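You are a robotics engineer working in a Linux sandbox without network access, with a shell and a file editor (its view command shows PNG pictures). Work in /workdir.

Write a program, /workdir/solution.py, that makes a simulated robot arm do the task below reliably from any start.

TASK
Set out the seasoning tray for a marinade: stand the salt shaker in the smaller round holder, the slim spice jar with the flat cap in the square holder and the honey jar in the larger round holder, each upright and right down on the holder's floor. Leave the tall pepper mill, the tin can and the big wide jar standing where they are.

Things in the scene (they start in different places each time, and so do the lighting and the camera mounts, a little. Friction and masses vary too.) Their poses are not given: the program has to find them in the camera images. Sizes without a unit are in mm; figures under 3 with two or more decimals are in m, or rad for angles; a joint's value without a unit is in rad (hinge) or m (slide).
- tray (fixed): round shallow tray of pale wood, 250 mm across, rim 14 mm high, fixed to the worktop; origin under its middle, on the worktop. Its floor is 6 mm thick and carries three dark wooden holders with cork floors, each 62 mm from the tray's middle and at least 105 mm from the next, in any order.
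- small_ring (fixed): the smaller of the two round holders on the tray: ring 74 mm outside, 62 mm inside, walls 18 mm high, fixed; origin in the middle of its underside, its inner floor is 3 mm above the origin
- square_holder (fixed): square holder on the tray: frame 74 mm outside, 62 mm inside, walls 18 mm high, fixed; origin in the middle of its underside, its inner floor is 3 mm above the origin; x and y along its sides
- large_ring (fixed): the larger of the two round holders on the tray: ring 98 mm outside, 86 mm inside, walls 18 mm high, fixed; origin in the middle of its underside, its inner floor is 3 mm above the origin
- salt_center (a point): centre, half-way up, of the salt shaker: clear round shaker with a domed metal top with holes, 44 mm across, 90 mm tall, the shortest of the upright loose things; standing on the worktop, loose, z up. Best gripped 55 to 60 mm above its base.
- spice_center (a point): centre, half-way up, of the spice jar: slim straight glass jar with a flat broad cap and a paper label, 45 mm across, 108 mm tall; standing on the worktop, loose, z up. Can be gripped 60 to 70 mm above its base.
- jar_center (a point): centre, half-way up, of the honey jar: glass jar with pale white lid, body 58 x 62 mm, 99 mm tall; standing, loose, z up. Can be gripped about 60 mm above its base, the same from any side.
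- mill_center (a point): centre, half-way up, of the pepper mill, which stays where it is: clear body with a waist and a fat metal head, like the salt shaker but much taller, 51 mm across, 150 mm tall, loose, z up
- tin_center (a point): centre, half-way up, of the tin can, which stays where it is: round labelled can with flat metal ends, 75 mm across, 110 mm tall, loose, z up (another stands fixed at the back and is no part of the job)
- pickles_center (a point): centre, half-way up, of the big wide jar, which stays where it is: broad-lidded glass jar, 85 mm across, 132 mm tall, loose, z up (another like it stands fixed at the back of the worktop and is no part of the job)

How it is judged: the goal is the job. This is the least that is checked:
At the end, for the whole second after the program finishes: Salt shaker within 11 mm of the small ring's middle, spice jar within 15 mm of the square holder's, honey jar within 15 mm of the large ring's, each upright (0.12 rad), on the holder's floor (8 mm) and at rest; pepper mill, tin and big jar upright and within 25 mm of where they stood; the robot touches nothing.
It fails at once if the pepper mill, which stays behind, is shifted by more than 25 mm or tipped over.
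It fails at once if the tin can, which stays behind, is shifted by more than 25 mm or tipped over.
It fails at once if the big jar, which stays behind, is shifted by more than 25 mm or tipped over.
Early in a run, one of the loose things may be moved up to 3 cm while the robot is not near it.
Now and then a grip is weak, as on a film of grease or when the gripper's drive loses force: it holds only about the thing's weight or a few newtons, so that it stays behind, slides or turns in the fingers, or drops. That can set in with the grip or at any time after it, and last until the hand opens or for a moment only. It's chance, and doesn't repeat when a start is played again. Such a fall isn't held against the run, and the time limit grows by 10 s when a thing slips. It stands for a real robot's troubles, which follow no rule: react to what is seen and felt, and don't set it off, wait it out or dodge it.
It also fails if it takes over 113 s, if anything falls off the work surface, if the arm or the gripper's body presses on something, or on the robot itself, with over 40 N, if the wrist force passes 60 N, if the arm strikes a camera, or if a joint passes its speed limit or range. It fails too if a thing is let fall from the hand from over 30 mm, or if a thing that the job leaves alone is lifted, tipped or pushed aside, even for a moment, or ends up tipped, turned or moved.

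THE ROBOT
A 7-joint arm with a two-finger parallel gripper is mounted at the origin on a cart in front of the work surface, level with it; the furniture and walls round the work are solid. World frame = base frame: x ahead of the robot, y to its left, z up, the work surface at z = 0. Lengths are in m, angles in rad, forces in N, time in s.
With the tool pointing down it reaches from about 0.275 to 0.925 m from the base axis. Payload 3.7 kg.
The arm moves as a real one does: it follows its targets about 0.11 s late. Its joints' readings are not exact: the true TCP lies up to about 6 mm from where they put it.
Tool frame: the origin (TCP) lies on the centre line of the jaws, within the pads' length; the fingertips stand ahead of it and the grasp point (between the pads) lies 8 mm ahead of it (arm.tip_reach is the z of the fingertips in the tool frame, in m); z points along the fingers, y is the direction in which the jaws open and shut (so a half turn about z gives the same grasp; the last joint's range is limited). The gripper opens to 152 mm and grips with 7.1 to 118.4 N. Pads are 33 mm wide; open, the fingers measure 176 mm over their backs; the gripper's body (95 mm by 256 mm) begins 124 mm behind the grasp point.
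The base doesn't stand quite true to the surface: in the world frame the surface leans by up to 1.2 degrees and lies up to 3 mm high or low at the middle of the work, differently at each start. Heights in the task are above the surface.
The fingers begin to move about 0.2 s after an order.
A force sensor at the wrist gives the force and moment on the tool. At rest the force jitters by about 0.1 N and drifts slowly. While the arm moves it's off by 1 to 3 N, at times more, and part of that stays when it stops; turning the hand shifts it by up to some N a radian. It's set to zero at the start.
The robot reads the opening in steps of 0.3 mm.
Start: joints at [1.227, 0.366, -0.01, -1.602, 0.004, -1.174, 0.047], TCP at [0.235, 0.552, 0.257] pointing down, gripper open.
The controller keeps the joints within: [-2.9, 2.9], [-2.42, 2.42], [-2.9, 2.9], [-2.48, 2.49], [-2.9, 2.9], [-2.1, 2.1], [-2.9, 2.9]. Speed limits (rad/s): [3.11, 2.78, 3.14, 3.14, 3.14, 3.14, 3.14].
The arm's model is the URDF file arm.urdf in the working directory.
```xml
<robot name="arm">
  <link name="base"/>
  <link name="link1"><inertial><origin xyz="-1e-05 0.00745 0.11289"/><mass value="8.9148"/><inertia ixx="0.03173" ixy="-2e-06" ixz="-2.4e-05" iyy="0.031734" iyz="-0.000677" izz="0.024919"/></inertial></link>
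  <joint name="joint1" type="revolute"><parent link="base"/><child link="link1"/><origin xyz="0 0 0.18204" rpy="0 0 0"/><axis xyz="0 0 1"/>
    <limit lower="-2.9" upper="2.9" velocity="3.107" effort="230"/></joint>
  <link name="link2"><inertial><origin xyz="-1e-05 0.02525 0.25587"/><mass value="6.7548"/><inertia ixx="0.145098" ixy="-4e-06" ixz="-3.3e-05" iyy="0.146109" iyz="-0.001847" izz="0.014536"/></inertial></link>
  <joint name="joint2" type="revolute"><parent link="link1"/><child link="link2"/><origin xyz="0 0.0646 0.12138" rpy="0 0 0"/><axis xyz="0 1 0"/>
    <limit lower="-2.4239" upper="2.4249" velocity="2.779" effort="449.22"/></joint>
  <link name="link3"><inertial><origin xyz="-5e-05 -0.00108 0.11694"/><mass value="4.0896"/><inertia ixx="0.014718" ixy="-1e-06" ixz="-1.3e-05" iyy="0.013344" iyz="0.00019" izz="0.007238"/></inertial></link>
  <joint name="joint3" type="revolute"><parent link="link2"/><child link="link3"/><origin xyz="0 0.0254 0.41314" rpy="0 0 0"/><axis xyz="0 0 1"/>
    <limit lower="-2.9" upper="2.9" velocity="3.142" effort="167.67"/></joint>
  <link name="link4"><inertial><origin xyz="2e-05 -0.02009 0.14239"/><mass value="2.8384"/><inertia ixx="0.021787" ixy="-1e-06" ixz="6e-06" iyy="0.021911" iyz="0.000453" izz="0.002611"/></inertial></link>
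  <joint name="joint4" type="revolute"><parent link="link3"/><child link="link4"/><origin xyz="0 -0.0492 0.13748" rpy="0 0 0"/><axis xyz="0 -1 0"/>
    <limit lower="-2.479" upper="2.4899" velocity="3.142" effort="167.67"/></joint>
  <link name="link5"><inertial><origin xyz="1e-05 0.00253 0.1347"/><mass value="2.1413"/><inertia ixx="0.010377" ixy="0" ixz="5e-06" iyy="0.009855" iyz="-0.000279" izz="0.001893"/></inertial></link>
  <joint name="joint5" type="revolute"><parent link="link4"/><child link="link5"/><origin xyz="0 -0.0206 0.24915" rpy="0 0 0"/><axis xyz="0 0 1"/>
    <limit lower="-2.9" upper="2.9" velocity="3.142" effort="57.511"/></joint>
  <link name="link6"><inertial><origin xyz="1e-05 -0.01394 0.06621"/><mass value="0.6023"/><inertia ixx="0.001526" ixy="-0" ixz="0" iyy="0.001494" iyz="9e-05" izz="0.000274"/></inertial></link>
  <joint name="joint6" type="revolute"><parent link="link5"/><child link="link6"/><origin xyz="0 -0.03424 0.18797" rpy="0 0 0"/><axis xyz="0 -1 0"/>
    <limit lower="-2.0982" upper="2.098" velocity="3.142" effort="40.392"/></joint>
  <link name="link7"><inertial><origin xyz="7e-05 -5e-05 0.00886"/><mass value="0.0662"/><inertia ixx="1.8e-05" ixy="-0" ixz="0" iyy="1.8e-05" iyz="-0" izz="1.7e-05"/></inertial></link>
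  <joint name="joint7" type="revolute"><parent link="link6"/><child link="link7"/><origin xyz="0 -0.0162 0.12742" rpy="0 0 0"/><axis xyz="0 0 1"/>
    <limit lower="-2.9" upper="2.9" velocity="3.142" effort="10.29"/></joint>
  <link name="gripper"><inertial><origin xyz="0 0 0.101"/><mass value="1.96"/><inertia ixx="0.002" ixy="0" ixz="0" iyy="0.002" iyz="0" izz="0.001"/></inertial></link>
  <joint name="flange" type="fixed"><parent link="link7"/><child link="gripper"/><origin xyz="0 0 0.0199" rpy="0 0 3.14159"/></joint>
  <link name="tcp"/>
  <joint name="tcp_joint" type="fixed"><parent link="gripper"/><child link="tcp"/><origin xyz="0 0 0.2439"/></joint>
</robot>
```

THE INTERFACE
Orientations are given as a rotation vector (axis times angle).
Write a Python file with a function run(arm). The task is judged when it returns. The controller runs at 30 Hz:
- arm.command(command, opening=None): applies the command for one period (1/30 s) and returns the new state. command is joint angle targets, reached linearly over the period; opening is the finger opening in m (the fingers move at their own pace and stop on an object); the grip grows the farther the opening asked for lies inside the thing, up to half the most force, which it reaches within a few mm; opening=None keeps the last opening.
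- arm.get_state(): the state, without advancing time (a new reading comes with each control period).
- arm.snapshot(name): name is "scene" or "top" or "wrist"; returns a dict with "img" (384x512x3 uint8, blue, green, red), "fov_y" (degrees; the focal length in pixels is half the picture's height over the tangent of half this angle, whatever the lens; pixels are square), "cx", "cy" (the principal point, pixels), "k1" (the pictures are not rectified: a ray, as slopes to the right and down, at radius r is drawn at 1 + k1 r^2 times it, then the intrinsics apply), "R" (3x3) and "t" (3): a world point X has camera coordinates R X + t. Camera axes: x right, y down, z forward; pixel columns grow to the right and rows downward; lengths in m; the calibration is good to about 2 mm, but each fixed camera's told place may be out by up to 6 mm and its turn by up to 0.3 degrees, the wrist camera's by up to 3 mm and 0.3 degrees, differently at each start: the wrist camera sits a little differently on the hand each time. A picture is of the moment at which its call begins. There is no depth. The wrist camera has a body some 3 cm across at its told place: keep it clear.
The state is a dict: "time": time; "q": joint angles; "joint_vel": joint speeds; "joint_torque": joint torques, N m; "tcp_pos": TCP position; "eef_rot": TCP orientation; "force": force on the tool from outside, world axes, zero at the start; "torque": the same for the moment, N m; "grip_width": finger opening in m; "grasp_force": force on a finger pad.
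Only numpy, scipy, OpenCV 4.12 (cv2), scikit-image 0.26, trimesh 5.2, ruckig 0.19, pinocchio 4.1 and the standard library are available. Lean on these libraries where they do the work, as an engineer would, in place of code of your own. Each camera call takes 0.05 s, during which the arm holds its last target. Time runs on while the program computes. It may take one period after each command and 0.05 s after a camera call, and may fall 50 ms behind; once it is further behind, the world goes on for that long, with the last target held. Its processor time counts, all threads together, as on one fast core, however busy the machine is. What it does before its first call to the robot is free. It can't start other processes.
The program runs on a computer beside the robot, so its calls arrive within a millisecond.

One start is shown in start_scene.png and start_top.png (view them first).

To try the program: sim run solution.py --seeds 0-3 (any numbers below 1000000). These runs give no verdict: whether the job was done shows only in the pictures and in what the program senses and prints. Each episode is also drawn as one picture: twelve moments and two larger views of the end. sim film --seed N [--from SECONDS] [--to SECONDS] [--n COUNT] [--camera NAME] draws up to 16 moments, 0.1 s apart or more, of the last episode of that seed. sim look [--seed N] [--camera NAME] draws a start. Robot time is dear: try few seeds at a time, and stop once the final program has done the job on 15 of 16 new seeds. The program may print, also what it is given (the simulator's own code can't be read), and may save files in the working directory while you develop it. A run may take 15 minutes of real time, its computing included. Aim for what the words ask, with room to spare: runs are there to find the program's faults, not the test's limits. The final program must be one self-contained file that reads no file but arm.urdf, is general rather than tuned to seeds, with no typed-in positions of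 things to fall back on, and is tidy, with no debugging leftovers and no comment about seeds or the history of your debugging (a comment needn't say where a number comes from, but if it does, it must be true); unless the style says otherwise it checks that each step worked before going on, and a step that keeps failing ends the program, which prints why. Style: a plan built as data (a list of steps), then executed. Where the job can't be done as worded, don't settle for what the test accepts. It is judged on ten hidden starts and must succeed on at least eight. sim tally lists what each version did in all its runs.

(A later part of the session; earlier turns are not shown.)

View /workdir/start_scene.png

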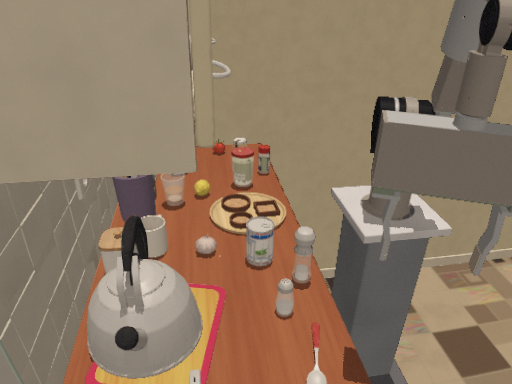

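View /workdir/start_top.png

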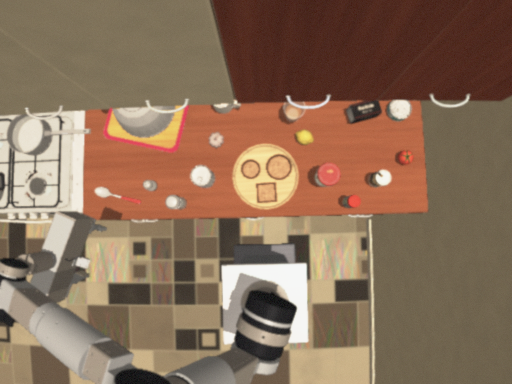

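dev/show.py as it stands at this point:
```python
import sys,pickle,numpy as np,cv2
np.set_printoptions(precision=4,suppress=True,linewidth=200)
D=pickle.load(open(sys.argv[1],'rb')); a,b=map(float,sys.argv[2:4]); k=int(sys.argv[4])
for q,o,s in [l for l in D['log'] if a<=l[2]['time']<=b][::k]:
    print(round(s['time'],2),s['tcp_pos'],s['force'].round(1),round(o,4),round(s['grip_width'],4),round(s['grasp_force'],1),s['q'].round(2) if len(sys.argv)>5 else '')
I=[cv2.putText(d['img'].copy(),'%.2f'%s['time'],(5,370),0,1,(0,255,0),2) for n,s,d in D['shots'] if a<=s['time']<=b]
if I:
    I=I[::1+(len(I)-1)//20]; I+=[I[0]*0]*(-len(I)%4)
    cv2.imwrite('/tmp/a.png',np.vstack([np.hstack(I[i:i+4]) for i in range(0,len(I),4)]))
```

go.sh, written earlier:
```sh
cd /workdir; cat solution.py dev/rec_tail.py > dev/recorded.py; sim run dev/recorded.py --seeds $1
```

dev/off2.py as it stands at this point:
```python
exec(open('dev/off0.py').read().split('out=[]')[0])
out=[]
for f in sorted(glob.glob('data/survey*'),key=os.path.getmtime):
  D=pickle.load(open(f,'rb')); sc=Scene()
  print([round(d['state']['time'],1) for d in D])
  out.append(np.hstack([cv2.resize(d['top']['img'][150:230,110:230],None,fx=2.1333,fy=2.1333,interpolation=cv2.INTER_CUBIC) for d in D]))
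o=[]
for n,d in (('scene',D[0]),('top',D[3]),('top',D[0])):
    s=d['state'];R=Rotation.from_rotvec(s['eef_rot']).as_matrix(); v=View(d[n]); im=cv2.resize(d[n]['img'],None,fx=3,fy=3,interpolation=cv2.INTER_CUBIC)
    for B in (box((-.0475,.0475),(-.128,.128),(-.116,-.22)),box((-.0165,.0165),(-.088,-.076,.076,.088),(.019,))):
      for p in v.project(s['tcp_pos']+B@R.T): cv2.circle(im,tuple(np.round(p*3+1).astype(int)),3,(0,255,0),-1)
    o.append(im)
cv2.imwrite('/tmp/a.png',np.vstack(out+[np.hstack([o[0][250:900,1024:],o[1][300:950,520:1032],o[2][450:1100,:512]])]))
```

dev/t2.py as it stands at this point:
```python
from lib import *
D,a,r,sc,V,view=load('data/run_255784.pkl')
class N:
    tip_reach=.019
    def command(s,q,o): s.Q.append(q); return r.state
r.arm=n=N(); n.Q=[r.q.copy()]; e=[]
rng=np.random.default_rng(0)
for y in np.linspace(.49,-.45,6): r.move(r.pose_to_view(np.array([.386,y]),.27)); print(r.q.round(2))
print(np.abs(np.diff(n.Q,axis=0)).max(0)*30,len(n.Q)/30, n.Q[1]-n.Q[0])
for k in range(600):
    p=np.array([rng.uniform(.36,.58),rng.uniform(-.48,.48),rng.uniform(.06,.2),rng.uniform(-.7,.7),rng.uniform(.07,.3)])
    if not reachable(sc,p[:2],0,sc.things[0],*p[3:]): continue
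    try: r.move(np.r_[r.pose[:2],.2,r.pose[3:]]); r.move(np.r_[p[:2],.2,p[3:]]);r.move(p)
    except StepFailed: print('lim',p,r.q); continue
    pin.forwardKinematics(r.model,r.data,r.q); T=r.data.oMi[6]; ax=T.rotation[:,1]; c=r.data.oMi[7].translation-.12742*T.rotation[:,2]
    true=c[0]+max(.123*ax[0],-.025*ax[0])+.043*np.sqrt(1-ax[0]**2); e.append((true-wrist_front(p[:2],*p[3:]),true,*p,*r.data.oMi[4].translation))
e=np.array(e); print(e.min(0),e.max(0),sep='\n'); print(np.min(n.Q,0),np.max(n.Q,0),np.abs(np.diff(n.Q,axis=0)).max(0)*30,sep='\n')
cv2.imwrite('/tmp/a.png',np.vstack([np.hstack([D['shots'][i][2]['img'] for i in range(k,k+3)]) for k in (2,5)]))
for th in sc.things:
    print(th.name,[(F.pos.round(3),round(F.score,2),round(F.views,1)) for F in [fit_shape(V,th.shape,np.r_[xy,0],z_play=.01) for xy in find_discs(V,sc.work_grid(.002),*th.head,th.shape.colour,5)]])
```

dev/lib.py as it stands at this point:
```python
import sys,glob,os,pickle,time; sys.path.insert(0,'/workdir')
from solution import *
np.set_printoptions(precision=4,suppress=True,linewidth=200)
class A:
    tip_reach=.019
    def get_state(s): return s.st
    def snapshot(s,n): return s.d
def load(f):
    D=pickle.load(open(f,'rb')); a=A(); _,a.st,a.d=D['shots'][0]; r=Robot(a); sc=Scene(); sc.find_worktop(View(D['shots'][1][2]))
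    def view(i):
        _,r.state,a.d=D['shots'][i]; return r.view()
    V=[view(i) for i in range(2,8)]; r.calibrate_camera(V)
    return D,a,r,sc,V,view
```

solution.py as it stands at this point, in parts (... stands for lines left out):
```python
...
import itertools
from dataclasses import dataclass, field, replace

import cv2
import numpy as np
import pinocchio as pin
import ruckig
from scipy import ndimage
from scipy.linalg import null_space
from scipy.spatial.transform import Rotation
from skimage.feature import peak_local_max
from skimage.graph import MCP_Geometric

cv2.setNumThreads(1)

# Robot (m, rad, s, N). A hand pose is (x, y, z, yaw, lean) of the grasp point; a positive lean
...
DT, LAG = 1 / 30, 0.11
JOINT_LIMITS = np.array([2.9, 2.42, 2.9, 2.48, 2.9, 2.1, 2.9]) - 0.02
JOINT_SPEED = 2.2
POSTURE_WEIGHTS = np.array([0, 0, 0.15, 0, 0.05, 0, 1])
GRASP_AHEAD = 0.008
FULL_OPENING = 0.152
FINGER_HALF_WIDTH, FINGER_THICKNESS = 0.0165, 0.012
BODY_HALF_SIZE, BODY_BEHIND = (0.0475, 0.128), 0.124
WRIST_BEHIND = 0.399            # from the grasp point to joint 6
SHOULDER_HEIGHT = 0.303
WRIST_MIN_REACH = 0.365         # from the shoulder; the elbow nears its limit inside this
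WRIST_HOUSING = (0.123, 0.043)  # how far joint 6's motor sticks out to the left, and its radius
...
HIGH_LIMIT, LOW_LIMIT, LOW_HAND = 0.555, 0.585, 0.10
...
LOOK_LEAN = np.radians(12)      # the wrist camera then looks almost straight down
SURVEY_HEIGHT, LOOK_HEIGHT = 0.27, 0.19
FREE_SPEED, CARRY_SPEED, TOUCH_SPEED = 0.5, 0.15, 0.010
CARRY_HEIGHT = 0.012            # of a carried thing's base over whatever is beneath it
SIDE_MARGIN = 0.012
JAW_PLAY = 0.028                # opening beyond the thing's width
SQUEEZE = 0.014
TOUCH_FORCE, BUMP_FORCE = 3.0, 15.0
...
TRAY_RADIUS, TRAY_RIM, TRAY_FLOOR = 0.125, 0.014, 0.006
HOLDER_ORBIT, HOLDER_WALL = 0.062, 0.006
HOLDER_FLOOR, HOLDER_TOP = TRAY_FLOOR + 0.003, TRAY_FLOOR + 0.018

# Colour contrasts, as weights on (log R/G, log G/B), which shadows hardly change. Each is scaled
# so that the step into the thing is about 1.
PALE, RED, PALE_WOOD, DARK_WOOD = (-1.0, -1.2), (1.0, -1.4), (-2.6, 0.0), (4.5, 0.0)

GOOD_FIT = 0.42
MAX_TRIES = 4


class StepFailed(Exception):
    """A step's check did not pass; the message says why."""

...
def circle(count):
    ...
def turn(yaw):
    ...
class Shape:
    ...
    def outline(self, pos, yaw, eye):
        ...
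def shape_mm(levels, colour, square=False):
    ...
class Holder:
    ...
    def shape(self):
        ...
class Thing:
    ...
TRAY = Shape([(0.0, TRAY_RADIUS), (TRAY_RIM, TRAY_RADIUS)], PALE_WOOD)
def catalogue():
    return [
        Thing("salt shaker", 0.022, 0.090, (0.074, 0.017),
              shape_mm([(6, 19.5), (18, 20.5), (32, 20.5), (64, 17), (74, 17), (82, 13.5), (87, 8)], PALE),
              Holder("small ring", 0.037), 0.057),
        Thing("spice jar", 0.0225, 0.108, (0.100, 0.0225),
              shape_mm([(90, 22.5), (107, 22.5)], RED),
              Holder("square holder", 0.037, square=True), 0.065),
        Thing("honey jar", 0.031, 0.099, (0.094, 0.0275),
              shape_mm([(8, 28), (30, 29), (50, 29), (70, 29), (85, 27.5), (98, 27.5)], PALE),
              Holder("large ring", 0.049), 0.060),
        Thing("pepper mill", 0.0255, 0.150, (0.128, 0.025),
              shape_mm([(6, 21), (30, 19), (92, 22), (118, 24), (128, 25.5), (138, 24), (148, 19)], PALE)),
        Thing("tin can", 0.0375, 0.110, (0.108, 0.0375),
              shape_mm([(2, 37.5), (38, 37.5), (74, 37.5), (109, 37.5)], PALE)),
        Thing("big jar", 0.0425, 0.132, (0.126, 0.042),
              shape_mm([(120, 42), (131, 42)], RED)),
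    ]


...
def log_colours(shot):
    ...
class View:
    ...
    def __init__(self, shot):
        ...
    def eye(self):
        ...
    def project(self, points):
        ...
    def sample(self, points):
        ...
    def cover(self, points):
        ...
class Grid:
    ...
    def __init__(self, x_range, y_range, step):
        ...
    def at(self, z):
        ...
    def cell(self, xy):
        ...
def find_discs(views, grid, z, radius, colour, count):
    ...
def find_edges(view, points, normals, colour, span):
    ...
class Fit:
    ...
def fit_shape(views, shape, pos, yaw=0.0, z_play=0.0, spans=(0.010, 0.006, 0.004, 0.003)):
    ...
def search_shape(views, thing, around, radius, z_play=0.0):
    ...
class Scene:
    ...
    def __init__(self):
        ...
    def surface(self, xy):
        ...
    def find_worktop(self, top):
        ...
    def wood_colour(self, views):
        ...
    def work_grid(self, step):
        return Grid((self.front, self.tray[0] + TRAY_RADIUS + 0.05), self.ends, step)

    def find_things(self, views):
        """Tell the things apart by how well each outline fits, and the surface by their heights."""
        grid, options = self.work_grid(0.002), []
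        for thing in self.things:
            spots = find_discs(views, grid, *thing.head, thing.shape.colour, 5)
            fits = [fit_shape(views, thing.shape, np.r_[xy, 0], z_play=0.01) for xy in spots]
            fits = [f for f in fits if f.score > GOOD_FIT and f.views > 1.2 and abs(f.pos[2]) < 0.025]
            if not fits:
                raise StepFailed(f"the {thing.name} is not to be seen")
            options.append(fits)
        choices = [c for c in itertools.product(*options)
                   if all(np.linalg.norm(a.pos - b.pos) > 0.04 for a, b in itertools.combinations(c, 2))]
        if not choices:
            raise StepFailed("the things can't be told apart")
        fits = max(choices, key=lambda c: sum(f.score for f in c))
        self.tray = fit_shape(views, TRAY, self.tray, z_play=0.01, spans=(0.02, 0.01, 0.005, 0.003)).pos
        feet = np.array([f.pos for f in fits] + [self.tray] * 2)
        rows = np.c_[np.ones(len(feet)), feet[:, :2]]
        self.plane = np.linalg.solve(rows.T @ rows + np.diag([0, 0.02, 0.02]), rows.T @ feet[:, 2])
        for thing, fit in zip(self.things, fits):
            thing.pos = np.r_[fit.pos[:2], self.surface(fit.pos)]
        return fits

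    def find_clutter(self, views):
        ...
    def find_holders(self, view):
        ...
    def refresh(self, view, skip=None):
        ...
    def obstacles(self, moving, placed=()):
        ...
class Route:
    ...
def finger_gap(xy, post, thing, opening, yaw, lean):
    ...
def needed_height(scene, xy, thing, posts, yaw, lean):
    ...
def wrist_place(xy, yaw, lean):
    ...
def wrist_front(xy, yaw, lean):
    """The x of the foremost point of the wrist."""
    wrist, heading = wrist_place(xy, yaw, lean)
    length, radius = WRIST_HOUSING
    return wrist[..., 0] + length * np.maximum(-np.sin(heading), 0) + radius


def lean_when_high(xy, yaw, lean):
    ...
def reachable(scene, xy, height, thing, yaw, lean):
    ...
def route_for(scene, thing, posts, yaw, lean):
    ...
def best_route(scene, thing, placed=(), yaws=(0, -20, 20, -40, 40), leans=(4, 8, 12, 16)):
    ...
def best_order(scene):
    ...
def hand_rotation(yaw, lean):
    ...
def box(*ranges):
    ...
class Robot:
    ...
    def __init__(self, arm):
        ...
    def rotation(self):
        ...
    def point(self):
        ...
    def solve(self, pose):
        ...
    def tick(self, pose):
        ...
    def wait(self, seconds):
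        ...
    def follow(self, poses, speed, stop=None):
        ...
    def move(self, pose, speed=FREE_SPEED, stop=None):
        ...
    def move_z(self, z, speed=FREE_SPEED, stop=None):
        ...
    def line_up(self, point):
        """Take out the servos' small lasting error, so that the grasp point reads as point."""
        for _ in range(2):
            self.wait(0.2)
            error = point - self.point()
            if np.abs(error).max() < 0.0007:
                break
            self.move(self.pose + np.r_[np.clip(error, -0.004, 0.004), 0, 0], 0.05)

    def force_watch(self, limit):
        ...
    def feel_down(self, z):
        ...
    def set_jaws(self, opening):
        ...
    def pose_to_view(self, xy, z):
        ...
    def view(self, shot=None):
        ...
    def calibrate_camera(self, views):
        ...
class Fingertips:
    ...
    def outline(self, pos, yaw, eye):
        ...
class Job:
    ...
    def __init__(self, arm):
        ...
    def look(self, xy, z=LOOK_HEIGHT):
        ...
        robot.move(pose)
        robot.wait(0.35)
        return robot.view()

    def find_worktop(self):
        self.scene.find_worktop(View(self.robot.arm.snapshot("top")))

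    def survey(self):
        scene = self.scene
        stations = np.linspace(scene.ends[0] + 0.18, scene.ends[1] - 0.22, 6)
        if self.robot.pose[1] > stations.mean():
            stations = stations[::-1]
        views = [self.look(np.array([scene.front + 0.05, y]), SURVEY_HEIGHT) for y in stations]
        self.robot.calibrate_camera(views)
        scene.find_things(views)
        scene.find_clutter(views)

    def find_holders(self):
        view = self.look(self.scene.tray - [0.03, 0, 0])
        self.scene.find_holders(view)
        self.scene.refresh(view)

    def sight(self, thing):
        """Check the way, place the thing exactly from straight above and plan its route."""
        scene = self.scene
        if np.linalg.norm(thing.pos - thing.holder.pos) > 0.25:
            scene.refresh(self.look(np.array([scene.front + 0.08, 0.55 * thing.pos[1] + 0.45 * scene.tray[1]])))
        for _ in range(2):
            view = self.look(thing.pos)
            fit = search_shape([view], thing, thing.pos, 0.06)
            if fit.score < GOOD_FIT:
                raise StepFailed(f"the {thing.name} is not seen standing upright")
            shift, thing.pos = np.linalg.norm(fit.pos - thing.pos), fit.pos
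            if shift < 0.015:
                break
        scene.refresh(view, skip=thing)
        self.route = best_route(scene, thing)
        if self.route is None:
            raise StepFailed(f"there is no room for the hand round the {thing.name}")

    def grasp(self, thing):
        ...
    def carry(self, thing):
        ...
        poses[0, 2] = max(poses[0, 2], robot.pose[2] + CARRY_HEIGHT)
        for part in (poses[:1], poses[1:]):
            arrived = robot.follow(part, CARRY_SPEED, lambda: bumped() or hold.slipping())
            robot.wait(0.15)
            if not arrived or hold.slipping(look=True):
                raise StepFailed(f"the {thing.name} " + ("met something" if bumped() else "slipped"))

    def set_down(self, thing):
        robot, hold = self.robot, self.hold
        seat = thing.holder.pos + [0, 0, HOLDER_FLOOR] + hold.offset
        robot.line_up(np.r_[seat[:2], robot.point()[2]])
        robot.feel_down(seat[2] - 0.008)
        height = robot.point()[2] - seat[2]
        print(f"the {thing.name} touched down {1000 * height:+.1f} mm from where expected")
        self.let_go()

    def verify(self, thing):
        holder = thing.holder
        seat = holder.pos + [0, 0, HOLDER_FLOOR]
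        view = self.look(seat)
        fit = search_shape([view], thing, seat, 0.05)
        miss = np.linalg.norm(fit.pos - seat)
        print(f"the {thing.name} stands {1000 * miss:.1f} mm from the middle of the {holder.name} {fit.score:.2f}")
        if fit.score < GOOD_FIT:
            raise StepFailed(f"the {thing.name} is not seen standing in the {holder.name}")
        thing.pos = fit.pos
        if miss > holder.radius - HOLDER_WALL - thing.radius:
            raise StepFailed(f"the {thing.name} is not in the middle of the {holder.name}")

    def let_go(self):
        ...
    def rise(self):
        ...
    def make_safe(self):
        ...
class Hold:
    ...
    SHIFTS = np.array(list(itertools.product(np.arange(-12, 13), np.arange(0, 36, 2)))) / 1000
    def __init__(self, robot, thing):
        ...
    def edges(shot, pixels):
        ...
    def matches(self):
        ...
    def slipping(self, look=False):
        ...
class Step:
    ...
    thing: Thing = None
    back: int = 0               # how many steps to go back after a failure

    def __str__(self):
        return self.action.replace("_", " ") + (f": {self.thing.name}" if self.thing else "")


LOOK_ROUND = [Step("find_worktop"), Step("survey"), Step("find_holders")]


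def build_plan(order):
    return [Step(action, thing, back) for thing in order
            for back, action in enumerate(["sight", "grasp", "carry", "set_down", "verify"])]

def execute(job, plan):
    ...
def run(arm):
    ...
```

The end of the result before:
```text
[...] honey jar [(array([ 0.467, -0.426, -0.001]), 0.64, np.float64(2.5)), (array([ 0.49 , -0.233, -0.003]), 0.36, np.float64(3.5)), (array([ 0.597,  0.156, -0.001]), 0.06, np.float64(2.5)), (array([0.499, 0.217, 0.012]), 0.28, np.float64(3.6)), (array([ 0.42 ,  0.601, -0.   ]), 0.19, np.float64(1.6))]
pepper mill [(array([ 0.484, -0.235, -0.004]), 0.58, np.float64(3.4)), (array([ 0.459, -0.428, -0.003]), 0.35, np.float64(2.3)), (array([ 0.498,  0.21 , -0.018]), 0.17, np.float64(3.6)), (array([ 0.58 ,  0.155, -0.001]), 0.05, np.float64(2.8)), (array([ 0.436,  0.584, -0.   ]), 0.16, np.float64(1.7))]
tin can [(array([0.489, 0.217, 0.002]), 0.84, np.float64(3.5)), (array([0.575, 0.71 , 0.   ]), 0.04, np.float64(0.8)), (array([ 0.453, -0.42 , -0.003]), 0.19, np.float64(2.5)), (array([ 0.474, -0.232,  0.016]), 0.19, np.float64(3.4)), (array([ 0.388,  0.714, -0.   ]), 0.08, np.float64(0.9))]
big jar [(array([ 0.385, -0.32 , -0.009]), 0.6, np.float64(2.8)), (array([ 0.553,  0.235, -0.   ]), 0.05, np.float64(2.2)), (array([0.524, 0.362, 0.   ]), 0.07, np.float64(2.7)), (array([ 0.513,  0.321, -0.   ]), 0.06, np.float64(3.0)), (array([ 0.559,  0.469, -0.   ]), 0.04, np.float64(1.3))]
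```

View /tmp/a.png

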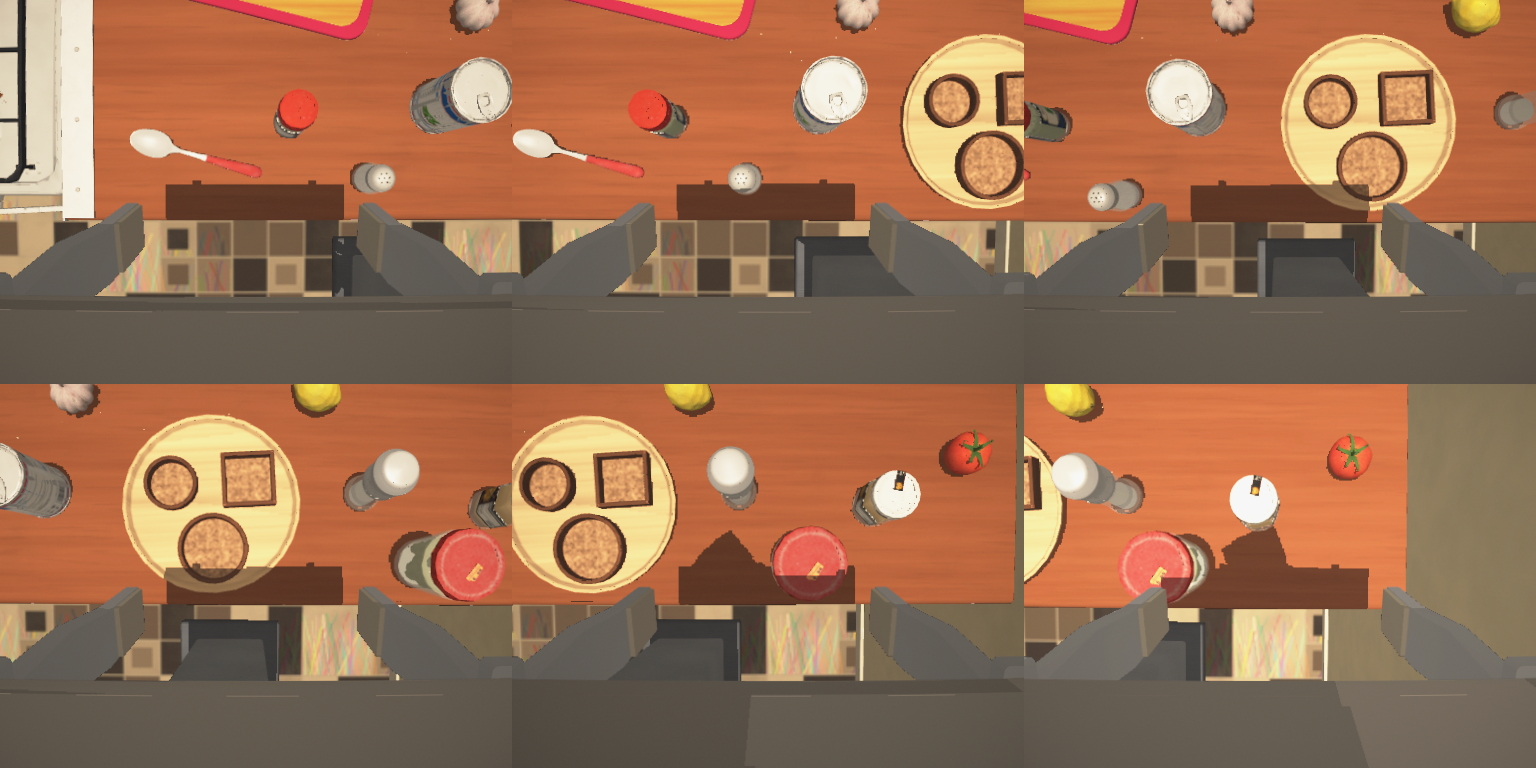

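```bash
cd /workdir; sed -i 's/^e=np.array(e); print(e.min(0).*/e=np.array(e); e=e[e[:,1]>.53]; print(e[np.argsort(e[:,0])][[0,1,2,len(e)\/\/2,-12,-8,-5,-4,-3,-2,-1]]); sys.exit()/' dev/t2.py; python3 dev/t2.py | tail -11
cat > dev/prof.py <<'E'
from lib import *
sets=[]
for f in sorted(glob.glob('data/survey*'),key=os.path.getmtime):
  D=pickle.load(open(f,'rb')); a=A(); a.st=D[0]['state']; a.d=D[0]['wrist']; r=Robot(a); V=[]
  for d in D[1:]: a.d=d['wrist']; r.state=d['state']; V.append(r.view())
  r.calibrate_camera(V); sets.append(V)
D,a,r,sc,V,view=load('data/run_255784.pkl'); sets.append(V)
P=[[None,(.387,.3058,.0048),(.4737,.2259,.007),(.3898,-.3118,-.0069),(.483,-.2268,.0017),(.4706,-.4226,-.0061)],
[(.4703,-.2342,.0039),(.3818,.3059,0),(.3842,-.3271,-.0062),(.4836,.2354,-.0024),(.4692,.4211,.0025),(.4637,-.4459,-.0031)],
[None,(.467,.426,0),(.467,-.426,0),(.484,-.235,-.004),(.489,.217,.002),(.385,-.32,-.009)]]
for k,th in enumerate(catalogue()):
    S=[(V,np.array(p[k])) for V,p in zip(sets,P) if p[k]]
    if k==0: S.append((sets[2][:2],np.array([.389,.32,.001])))
    def sc_(L,col=None):
        F=[fit_shape(V,Shape([tuple(l) for l in L],col or th.shape.colour),p,z_play=.01,spans=(.004,.003)) for V,p in S]; return np.mean([f.score for f in F]),F
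    L=np.array(th.shape.levels); b=b0=sc_(L)[0]
    for it in range(3):
        for i in range(len(L)):
            for d in ((0,.001),(0,-.001),(.003,0),(-.003,0)):
                M=L.copy(); M[i]+=d
                if not 0<=M[i,0]<=th.height or M[i,1]>th.radius+.0001: continue
                v=sc_(M)[0]
                if v>b+.002: b,L=v,M
    print(th.name,round(b0,2),round(b,2),(L*1000).round(1).tolist(),[(round(f.score,2),round(f.pos[2]*1000,1)) for f in sc_(L)[1]])
    print('   ',[(c,round(sc_(L,c)[0],2)) for c in ([(-1,-1.2),(-2,0),(-2,-1),(-2.5,-.5)] if th.shape.colour==PALE else [(1,-1.4),(1.5,-2),(2,-1),(.7,-2.5)])])
E
python3 dev/prof.py
```

```text
[[-0.0027  0.5499  0.5669 -0.1028  0.148  -0.4543  0.1899  0.1787  0.0427  0.8241]
 [-0.0015  0.5642  0.5525 -0.0406  0.1642  0.038   0.0908  0.1713  0.0411  0.8267]
 [-0.0011  0.5455  0.5324 -0.0183  0.0875 -0.3221  0.0798  0.2101  0.0677  0.8095]
 [ 0.0067  0.5344  0.5442  0.2671  0.1844  0.1841  0.152   0.1255  0.1564  0.818 ]
 [ 0.013   0.5922  0.5392 -0.3939  0.1878  0.3845  0.1153  0.18   -0.1827  0.7933]
 [ 0.0146  0.5527  0.5423 -0.2439  0.1544  0.6296  0.2558  0.154  -0.1411  0.8159]
 [ 0.0172  0.5347  0.5214 -0.3575  0.1923  0.0163  0.2184  0.1402 -0.1315  0.8219]
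 [ 0.019   0.537   0.5131 -0.2923  0.1961  0.2396  0.1922  0.1387 -0.0931  0.8303]
 [ 0.0202  0.5351  0.4891 -0.3284  0.1995  0.3111  0.1481  0.1416 -0.1074  0.8267]
 [ 0.021   0.539   0.5186 -0.3032  0.184   0.5557  0.2468  0.1418 -0.1363  0.8203]
 [ 0.0216  0.533   0.52   -0.2297  0.1289  0.3957  0.2307  0.1644 -0.0934  0.8226]]
salt shaker 0.77 0.86 [[6.0, 19.5], [18.0, 21.5], [35.0, 21.5], [64.0, 17.0], [74.0, 17.0], [82.0, 14.5], [87.0, 8.0]] [(0.83, np.float64(2.8)), (0.89, np.float64(0.1))]
    [((-1, -1.2), np.float64(0.86)), ((-2, 0), np.float64(0.85)), ((-2, -1), np.float64(0.86)), ((-2.5, -0.5), np.float64(0.85))]
spice jar 0.94 0.95 [[93.0, 22.5], [107.0, 22.5]] [(0.94, np.float64(4.4)), (0.96, np.float64(-0.8)), (0.95, np.float64(-0.8))]
    [((1, -1.4), np.float64(0.95)), ((1.5, -2), np.float64(0.95)), ((2, -1), np.float64(0.95)), ((0.7, -2.5), np.float64(0.95))]
honey jar 0.65 0.82 [[2.0, 29.0], [30.0, 28.0], [50.0, 29.0], [73.0, 29.0], [91.0, 29.5], [98.0, 28.5]] [(0.82, np.float64(7.5)), (0.87, np.float64(0.4)), (0.77, np.float64(-7.3))]
    [((-1, -1.2), np.float64(0.82)), ((-2, 0), np.float64(0.82)), ((-2, -1), np.float64(0.83)), ((-2.5, -0.5), np.float64(0.83))]
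pepper mill 0.55 0.72 [[6.0, 24.0], [33.0, 22.0], [92.0, 23.0], [118.0, 24.0], [134.0, 25.5], [141.0, 25.0], [148.0, 19.0]] [(0.76, np.float64(-6.4)), (0.71, np.float64(-3.9)), (0.68, np.float64(-8.7))]
    [((-1, -1.2), np.float64(0.72)), ((-2, 0), np.float64(0.72)), ((-2, -1), np.float64(0.74)), ((-2.5, -0.5), np.float64(0.74))]
tin can 0.87 0.88 [[2.0, 37.5], [41.0, 36.5], [74.0, 37.5], [109.0, 37.5]] [(0.85, np.float64(1.5)), (0.94, np.float64(2.6)), (0.85, np.float64(2.3))]
    [((-1, -1.2), np.float64(0.88)), ((-2, 0), np.float64(0.87)), ((-2, -1), np.float64(0.88)), ((-2.5, -0.5), np.float64(0.88))]
big jar 0.65 0.92 [[123.0, 41.0], [128.0, 41.0]] [(0.94, np.float64(-0.9)), (0.89, np.float64(1.0)), (0.93, np.float64(-5.1))]
    [((1, -1.4), np.float64(0.92)), ((1.5, -2), np.float64(0.92)), ((2, -1), np.float64(0.92)), ((0.7, -2.5), np.float64(0.92))]
```

```bash
cd /workdir; python3 - <<'E'
exec(open('dev/ed.py').read())
rep("(6, 19.5), (18, 20.5), (32, 20.5), (64, 17), (74, 17), (82, 13.5), (87, 8)","(6, 19.5), (18, 21.5), (35, 21.5), (64, 17), (74, 17), (82, 14.5), (87, 8)")
rep("(90, 22.5), (107, 22.5)","(93, 22.5), (107, 22.5)")
rep("(8, 28), (30, 29), (50, 29), (70, 29), (85, 27.5), (98, 27.5)","(2, 29), (26, 29), (50, 29), (73, 29), (91, 29.5), (98, 28.5)")
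rep("(0.094, 0.0275)","(0.095, 0.029)")
rep("(6, 21), (30, 19), (92, 22), (118, 24), (128, 25.5), (138, 24), (148, 19)","(6, 24), (33, 22), (92, 23), (118, 24), (134, 25.5), (141, 25), (148, 19)")
rep("(0.128, 0.025)","(0.134, 0.0255)")
rep("(120, 42), (131, 42)","(123, 41), (128, 41)")
rep("(0.126, 0.042)","(0.126, 0.041)")
rep("GOOD_FIT = 0.42","GOOD_FIT = 0.55")
rep("length * np.maximum(-np.sin(heading), 0) + radius","length * np.maximum(-np.sin(1.4 * heading), 0) + radius")
rep('"""The x of the foremost point of the wrist."""','"""The x of the foremost point of the wrist, allowing for the heading being met only in part."""')
rep("""        self.plane = np.linalg.solve(rows.T @ rows + np.diag([0, 0.02, 0.02]), rows.T @ feet[:, 2])
""","""        self.plane = least_squares(lambda p: np.r_[rows @ p - feet[:, 2], 0.15 * p[1:]], np.zeros(3),
                                   loss="soft_l1", f_scale=0.002).x
""")
rep("from scipy.spatial","from scipy.optimize import least_squares\nfrom scipy.spatial")
rep("self.ends, step)","self.ends + [0.02, -0.02], step)")
between("    def survey(self):","    def sight(",'''    def survey(self):
        """Look at the tray, then along the whole worktop in a zigzag, and work out what stands where."""
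        scene = self.scene
        views = [self.look(scene.tray - [0.03, 0, 0])]
        stations = np.linspace(scene.ends[0] + 0.18, scene.ends[1] - 0.2, 6)
        for depth, y in zip(itertools.cycle((0.11, 0.05)), stations):
            views.append(self.look(np.array([scene.front + depth, y]), SURVEY_HEIGHT))
        self.robot.calibrate_camera(views)
        scene.find_things(views[1:])
        scene.find_clutter(views[1:])
        scene.find_holders(views[0])

''')
rep('Step("survey"), Step("find_holders")]','Step("survey")]')
between("    def set_down(","    def verify(",'''    def set_down(self, thing):
        """Feel for the holder's floor; if the thing lands on the wall instead, try a little aside."""
        robot, hold = self.robot, self.hold
        seat, above = thing.holder.pos + [0, 0, HOLDER_FLOOR] + hold.offset, robot.pose[2]
        for aside in np.vstack([np.zeros(2), 0.005 * circle(4)]):
            robot.line_up(np.r_[seat[:2] + aside, robot.point()[2]])
            robot.feel_down(seat[2] - 0.008)
            hold.slipping(look=True)
            height = robot.point()[2] - hold.slide - seat[2]
            print(f"the {thing.name} came to rest {1000 * height:+.1f} mm from the floor's height")
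            if height < 0.009:
                self.let_go()
                return
            robot.move_z(above + hold.slide, CARRY_SPEED)
        raise StepFailed(f"the {thing.name} does not go into the {thing.holder.name}")

''')
rep("np.clip(error, -0.004, 0.004)","np.clip(error, -0.01, 0.01)")
save()
E
sed -i 's/range(2,8)\]; r.cal/range(2,9)]; r.cal/' dev/lib.py; mkdir -p old; mv data/run_255784.pkl old/; bash dev/go.sh 2-4
```

```text
seed 2: ran (60.82 s, 2.88 s of it while the program computed)
  peaks (forces smoothed over 0.04 s; joint_speed as a share of its limit): {'wrist_N': 39.74, 'joint_speed': 0.55}
  printed:
      0.0 s  find worktop
      0.0 s  survey
     10.8 s  sight: honey jar
     14.5 s  grasp: honey jar
     17.5 s  carry: honey jar
     21.0 s  set down: honey jar
    the honey jar came to rest -1.3 mm from the floor's height
     25.6 s  verify: honey jar
    the honey jar stands 0.8 mm from the middle of the large ring 0.90
     26.6 s  sight: salt shaker
     29.3 s  grasp: salt shaker
     32.7 s  carry: salt shaker
     38.3 s  set down: salt shaker
    the salt shaker came to rest -5.1 mm from the floor's height
     42.9 s  verify: salt shaker
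    the salt shaker stands 0.5 mm from the middle of the small ring 0.87
     43.9 s  sight: spice jar
     46.6 s  grasp: spice jar
     49.6 s  carry: spice jar
     54.0 s  set down: spice jar
    the spice jar came to rest +0.4 mm from the floor's height
     58.4 s  verify: spice jar
    the spice jar stands 0.7 mm from the middle of the square holder 0.92
    The tray is set out.
    data/run_22745.pkl
seed 3: ran (64.51 s, 2.54 s of it while the program computed)
  peaks (forces smoothed over 0.04 s; joint_speed as a share of its limit): {'wrist_N': 34.11, 'joint_speed': 0.47}
  printed:
      0.0 s  find worktop
      0.0 s  survey
     10.9 s  sight: salt shaker
     15.7 s  grasp: salt shaker
     18.8 s  carry: salt shaker
     23.0 s  set down: salt shaker
    the salt shaker came to rest +3.7 mm from the floor's height
     27.1 s  verify: salt shaker
    the salt shaker stands 0.2 mm from the middle of the small ring 0.87
     28.1 s  sight: spice jar
     30.8 s  grasp: spice jar
     34.0 s  carry: spice jar
     40.1 s  set down: spice jar
    the spice jar came to rest +0.3 mm from the floor's height
     44.5 s  verify: spice jar
    the spice jar stands 0.9 mm from the middle of the square holder 0.94
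     45.5 s  sight: honey jar
     48.1 s  grasp: honey jar
     51.1 s  carry: honey jar
     57.1 s  set down: honey jar
    the honey jar came to rest -2.9 mm from the floor's height
     62.1 s  verify: honey jar
    the honey jar stands 0.4 mm from the middle of the large ring 0.87
    The tray is set out.
    data/run_14077.pkl
seed 4: ran (56.18 s, 2.78 s of it while the program computed)
  peaks (forces smoothed over 0.04 s; joint_speed as a share of its limit): {'wrist_N': 29.31, 'joint_speed': 0.52}
  printed:
      0.0 s  find worktop
      0.0 s  survey
     10.9 s  sight: salt shaker
     14.7 s  grasp: salt shaker
     17.8 s  carry: salt shaker
     21.2 s  set down: salt shaker
    the salt shaker came to rest -5.5 mm from the floor's height
     25.6 s  verify: salt shaker
    the salt shaker stands 0.4 mm from the middle of the small ring 0.86
     26.6 s  sight: honey jar
     28.1 s  grasp: honey jar
     31.0 s  carry: honey jar
     33.8 s  set down: honey jar
    the honey jar came to rest -1.0 mm from the floor's height
     38.4 s  verify: honey jar
    the honey jar stands 0.6 mm from the middle of the large ring 0.88
     39.4 s  sight: spice jar
     42.0 s  grasp: spice jar
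     45.2 s  carry: spice jar
     49.2 s  set down: spice jar
    the spice jar came to rest -0.2 mm from the floor's height
     53.6 s  verify: spice jar
    the spice jar stands 0.5 mm from the middle of the square holder 0.88
    The tray is set out.
    data/run_14583.pkl
seed 2 drawn, picture: /workdir/pics/film_8_2.png
seed 3 drawn, picture: /workdir/pics/film_8_3.png
seed 4 drawn, picture: /workdir/pics/film_8_4.png
3 run
```

View /workdir/pics/film_8_2.png

```bash
cd /workdir; python3 - <<'E'
import pickle,numpy as np
for f in ['22745','14077','14583']:
    D=pickle.load(open(f'data/run_{f}.pkl','rb')); T=np.array([l[2]['time'] for l in D['log']]); F=np.array([l[2]['force'] for l in D['log']])
    N=D['notes']
    for (t,a),(t2,_) in zip(N,N[1:]+[(999,'')]):
        m=(T>=t)&(T<t2)
        if m.any() and any(k in a for k in ('grasp','carry','set down')):
            i=np.flatnonzero(m); print(f,a,np.abs(F[m]-F[i[0]]).max(0).round(1),'w',round(D['log'][i[-1]][2]['grip_width'],4),'z',max(D['log'][j][2]['tcp_pos'][2] for j in i).round(3),'Fz',np.median(F[m,2]-F[i[0],2]).round(1))
E
python3 dev/show.py data/run_22745.pkl 40.6 42 1;  python3 dev/show.py data/run_22745.pkl 31.5 34 3 
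```

View /tmp/a.png

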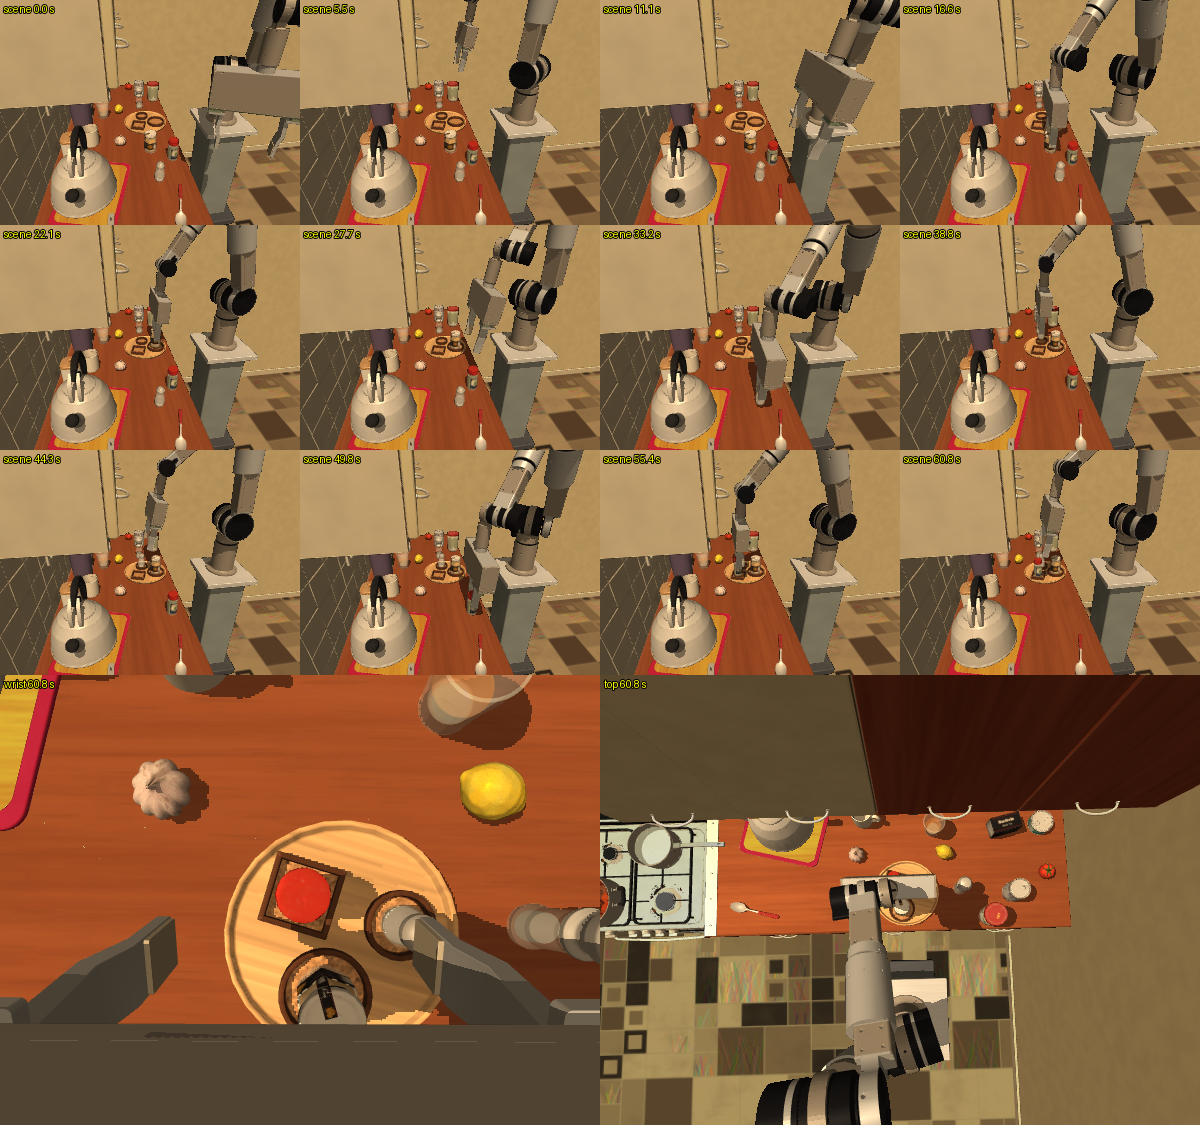

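```text
22745  14.5 s  grasp: honey jar [3.3 1.4 2.5] w 0.0566 z 0.202 Fz 0.0
22745  17.5 s  carry: honey jar [2.4 3.8 8. ] w 0.0566 z 0.102 Fz -5.9
22745  21.0 s  set down: honey jar [ 5.9  2.7 44.4] w 0.0566 z 0.1 Fz 0.2
22745  29.3 s  grasp: salt shaker [2.5 2.6 2.3] w 0.0365 z 0.209 Fz -0.1
22745  32.7 s  carry: salt shaker [2.8 2.7 1.8] w 0.0365 z 0.1 Fz 0.1
22745  38.3 s  set down: salt shaker [ 2.3  2.2 23.8] w 0.0365 z 0.096 Fz -0.1
22745  46.6 s  grasp: spice jar [1.8 1.7 6.3] w 0.0438 z 0.206 Fz 0.7
22745  49.6 s  carry: spice jar [3.2 3.6 7.1] w 0.0438 z 0.108 Fz -5.7
22745  54.0 s  set down: spice jar [ 3.5  1.3 26.1] w 0.0438 z 0.105 Fz -0.1
14077  15.7 s  grasp: salt shaker [2.5 1.9 2.8] w 0.0352 z 0.199 Fz -0.3
14077  18.8 s  carry: salt shaker [2.9 2.8 2.1] w 0.0352 z 0.101 Fz -0.0
14077  23.0 s  set down: salt shaker [ 4.2  1.6 26.5] w 0.0352 z 0.096 Fz 0.1
14077  30.8 s  grasp: spice jar [1.8 1.8 2.5] w 0.0438 z 0.207 Fz -0.2
14077  34.0 s  carry: spice jar [4.8 2.9 2.7] w 0.0436 z 0.106 Fz -0.6
14077  40.1 s  set down: spice jar [0.8 1.4 5.5] w 0.0436 z 0.103 Fz 0.2
14077  48.1 s  grasp: honey jar [3.7 1.6 3.3] w 0.0587 z 0.195 Fz -0.1
14077  51.1 s  carry: honey jar [2.8 3.7 8.8] w 0.0587 z 0.226 Fz -5.8
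14077  57.1 s  set down: honey jar [ 6.1  0.9 38.8] w 0.0587 z 0.099 Fz -0.1
14583  14.7 s  grasp: salt shaker [2.3 1.9 2.2] w 0.0365 z 0.2 Fz 0.3
14583  17.8 s  carry: salt shaker [2.3 3.4 1.7] w 0.0365 z 0.1 Fz -0.1
14583  21.2 s  set down: salt shaker [ 3.3  1.7 29.9] w 0.0365 z 0.099 Fz -0.2
14583  28.1 s  grasp: honey jar [2.3 3.2 2.9] w 0.0595 z 0.202 Fz 0.5
14583  31.0 s  carry: honey jar [3.5 3.5 7. ] w 0.0595 z 0.103 Fz -4.5
14583  33.8 s  set down: honey jar [ 4.1  2.8 28.6] w 0.0595 z 0.102 Fz -0.2
14583  42.0 s  grasp: spice jar [2.4 2.6 2.3] w 0.0438 z 0.203 Fz -0.4
14583  45.2 s  carry: spice jar [2.5 3.1 3.7] w 0.0438 z 0.108 Fz -2.0
14583  49.2 s  set down: spice jar [ 3.   1.9 26. ] w 0.0438 z 0.106 Fz -0.1
40.62 [ 0.4867 -0.0803  0.0761] [-1.3 -0.4 -0.9] 0.024 0.0365 58.4 
40.66 [ 0.4867 -0.0803  0.0758] [-1.2 -0.3 -1.3] 0.024 0.0365 58.4 
40.69 [ 0.4867 -0.0803  0.0754] [-1.2 -0.3 -1.2] 0.024 0.0365 58.4 
40.73 [ 0.4867 -0.0803  0.0751] [-1.2 -0.6 -1.2] 0.024 0.0365 58.4 
40.76 [ 0.4867 -0.0802  0.0748] [-1.  -0.2 -1. ] 0.024 0.0365 58.4 
40.79 [ 0.4867 -0.0802  0.0745] [-1.1 -0.4 -1.1] 0.024 0.0365 58.4 
40.83 [ 0.4867 -0.0802  0.0741] [-1.  -0.5 -1. ] 0.024 0.0365 58.4 
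40.86 [ 0.4867 -0.0802  0.0738] [-1.  -0.7 -1. ] 0.024 0.0365 58.4 
40.89 [ 0.4867 -0.0802  0.0735] [-1.1 -0.4 -1.2] 0.024 0.0365 58.4 
40.92 [ 0.4867 -0.0802  0.0731] [-0.8 -0.3 -1.3] 0.024 0.0365 58.4 
40.96 [ 0.4867 -0.0802  0.0728] [-0.6 -0.5 -1.3] 0.024 0.0365 58.4 
40.99 [ 0.4867 -0.0802  0.0724] [-0.8 -0.4 -1. ] 0.024 0.0365 58.4 
41.02 [ 0.4867 -0.0802  0.0721] [-0.9 -0.5 -1.2] 0.024 0.0365 58.4 
41.06 [ 0.4867 -0.0802  0.0718] [-0.9 -0.8 -1.3] 0.024 0.0365 58.4 
41.09 [ 0.4867 -0.0802  0.0715] [-0.9 -0.7 -1.2] 0.024 0.0365 58.4 
41.12 [ 0.4867 -0.0802  0.0711] [-0.9 -0.9 -0.9] 0.024 0.0365 58.4 
41.16 [ 0.4867 -0.0802  0.0708] [-1.  -0.7 -1.1] 0.024 0.0365 58.4 
41.19 [ 0.4867 -0.0802  0.0705] [-3.2  0.5 10.5] 0.024 0.0365 59.3 
41.23 [ 0.487  -0.0802  0.0704] [-2.6  1.6 22.5] 0.024 0.0365 60.1 
41.26 [ 0.4871 -0.0802  0.0704] [-2.5  1.5 22.6] 0.024 0.0365 60.1 
41.29 [ 0.4871 -0.0802  0.0704] [-2.8  1.5 22.6] 0.024 0.0365 60.1 
41.33 [ 0.4871 -0.0802  0.0704] [-3.   1.6 22.7] 0.024 0.0365 60.1 
41.41 [ 0.487  -0.0802  0.0704] [-2.9  1.5 22.6] 0.066 0.0365 60.1 
41.44 [ 0.4871 -0.0802  0.0704] [-3.   1.4 22.7] 0.066 0.0365 60.1 
41.48 [ 0.4871 -0.0803  0.0704] [-2.9  1.6 22.6] 0.066 0.0365 60.1 
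41.51 [ 0.4871 -0.0802  0.0704] [-2.8  1.5 22.6] 0.066 0.0365 60.1 
41.54 [ 0.4871 -0.0803  0.0704] [-2.8  1.5 22.6] 0.066 0.0365 60.1 
41.58 [ 0.4871 -0.0803  0.0704] [-2.8  1.5 22.6] 0.066 0.0365 60.1 
41.61 [ 0.4868 -0.0802  0.0702] [-2.7  0.2 -1.9] 0.066 0.0391 0.0 
41.64 [ 0.4871 -0.0802  0.0703] [ 1.3 -0.9  1.6] 0.066 0.0441 0.0 
41.67 [ 0.4868 -0.0802  0.0702] [-3.6 -0.7 -0.7] 0.066 0.0504 0.0 
41.71 [ 0.487  -0.0802  0.0703] [ 0.3 -0.1  0.8] 0.066 0.0572 0.0 
41.74 [ 0.4869 -0.0803  0.0702] [-1.8 -1.2 -0.2] 0.066 0.0616 0.0 
41.77 [ 0.4869 -0.0802  0.0702] [-1.5 -0.  -0.1] 0.066 0.0639 0.0 
41.81 [ 0.4869 -0.0803  0.0702] [-0.9 -1.3  0. ] 0.066 0.065 0.0 
41.84 [ 0.4869 -0.0802  0.0702] [-1.6 -0.6 -0.3] 0.066 0.0655 0.0 
41.88 [ 0.4869 -0.0802  0.0702] [-1.  -0.9  0.2] 0.066 0.0658 0.0 
41.91 [ 0.4869 -0.0802  0.0702] [-1.5 -0.8  0.1] 0.066 0.0658 0.0 
41.94 [ 0.4869 -0.0802  0.0702] [-1.3 -0.5 -0. ] 0.066 0.066 0.0 
41.98 [ 0.4869 -0.0802  0.0702] [-1.4 -0.8 -0. ] 0.066 0.066 0.0 
31.52 [0.4735 0.4248 0.1051] [-1.1 -0.2 -0. ] 0.072 0.072 0.0 
31.62 [0.4733 0.4247 0.0904] [-0.8 -1.4 -0.3] 0.072 0.072 0.0 
31.73 [0.4729 0.4244 0.0783] [-1.  -1.  -0.5] 0.072 0.072 0.0 
31.82 [0.4729 0.4242 0.0713] [-0.7 -0.9 -1.1] 0.072 0.072 0.0 
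31.93 [0.4731 0.4244 0.0695] [-1.2 -0.6 -0.4] 0.072 0.072 0.0 
32.02 [0.4733 0.4246 0.0695] [-1.4 -0.5 -0. ] 0.072 0.072 0.0 
32.12 [0.4733 0.4246 0.0695] [-1.4 -0.7 -0.1] 0.024 0.072 0.0 
32.23 [0.4733 0.4246 0.0695] [-1.4 -0.7 -0. ] 0.024 0.072 0.0 
32.33 [0.4733 0.4246 0.0695] [-1.2 -0.6 -0.1] 0.024 0.0645 0.0 
32.42 [0.4733 0.4246 0.0695] [-1.2 -0.7 -0.2] 0.024 0.0438 0.0 
32.52 [0.4733 0.4246 0.0695] [-1.4 -0.5 -1. ] 0.024 0.0365 58.4 
32.62 [0.4733 0.4246 0.0695] [-1.5 -0.9 -1.1] 0.024 0.0365 58.4 
32.83 [0.4733 0.4246 0.0695] [-1.4 -0.8 -1.1] 0.024 0.0365 58.4 
32.92 [0.4733 0.4246 0.0695] [-1.4 -0.8 -1.1] 0.024 0.0365 58.4 
33.08 [0.4715 0.4231 0.0713] [-1.5 -1.2 -1.4] 0.024 0.0365 58.4 
33.17 [0.47   0.4221 0.075 ] [-1.3 -1.  -1.1] 0.024 0.0365 58.4 
33.27 [0.4701 0.4226 0.0784] [-1.3 -0.8 -1. ] 0.024 0.0365 58.4 
33.42 [0.4716 0.4244 0.0805] [-1.1 -0.5 -1.5] 0.024 0.0365 58.4 
33.52 [0.4719 0.4247 0.0808] [-1.1 -0.4 -1.2] 0.024 0.0365 58.4 
33.67 [0.4725 0.4247 0.0828] [-0.5 -0.8 -0.3] 0.024 0.0365 58.4 
33.77 [0.4728 0.4199 0.0832] [-2.4  1.4 -0.9] 0.024 0.0365 58.4 
33.92 [0.4804 0.401  0.0821] [-0.6 -2.9 -2.2] 0.024 0.0365 58.4
```

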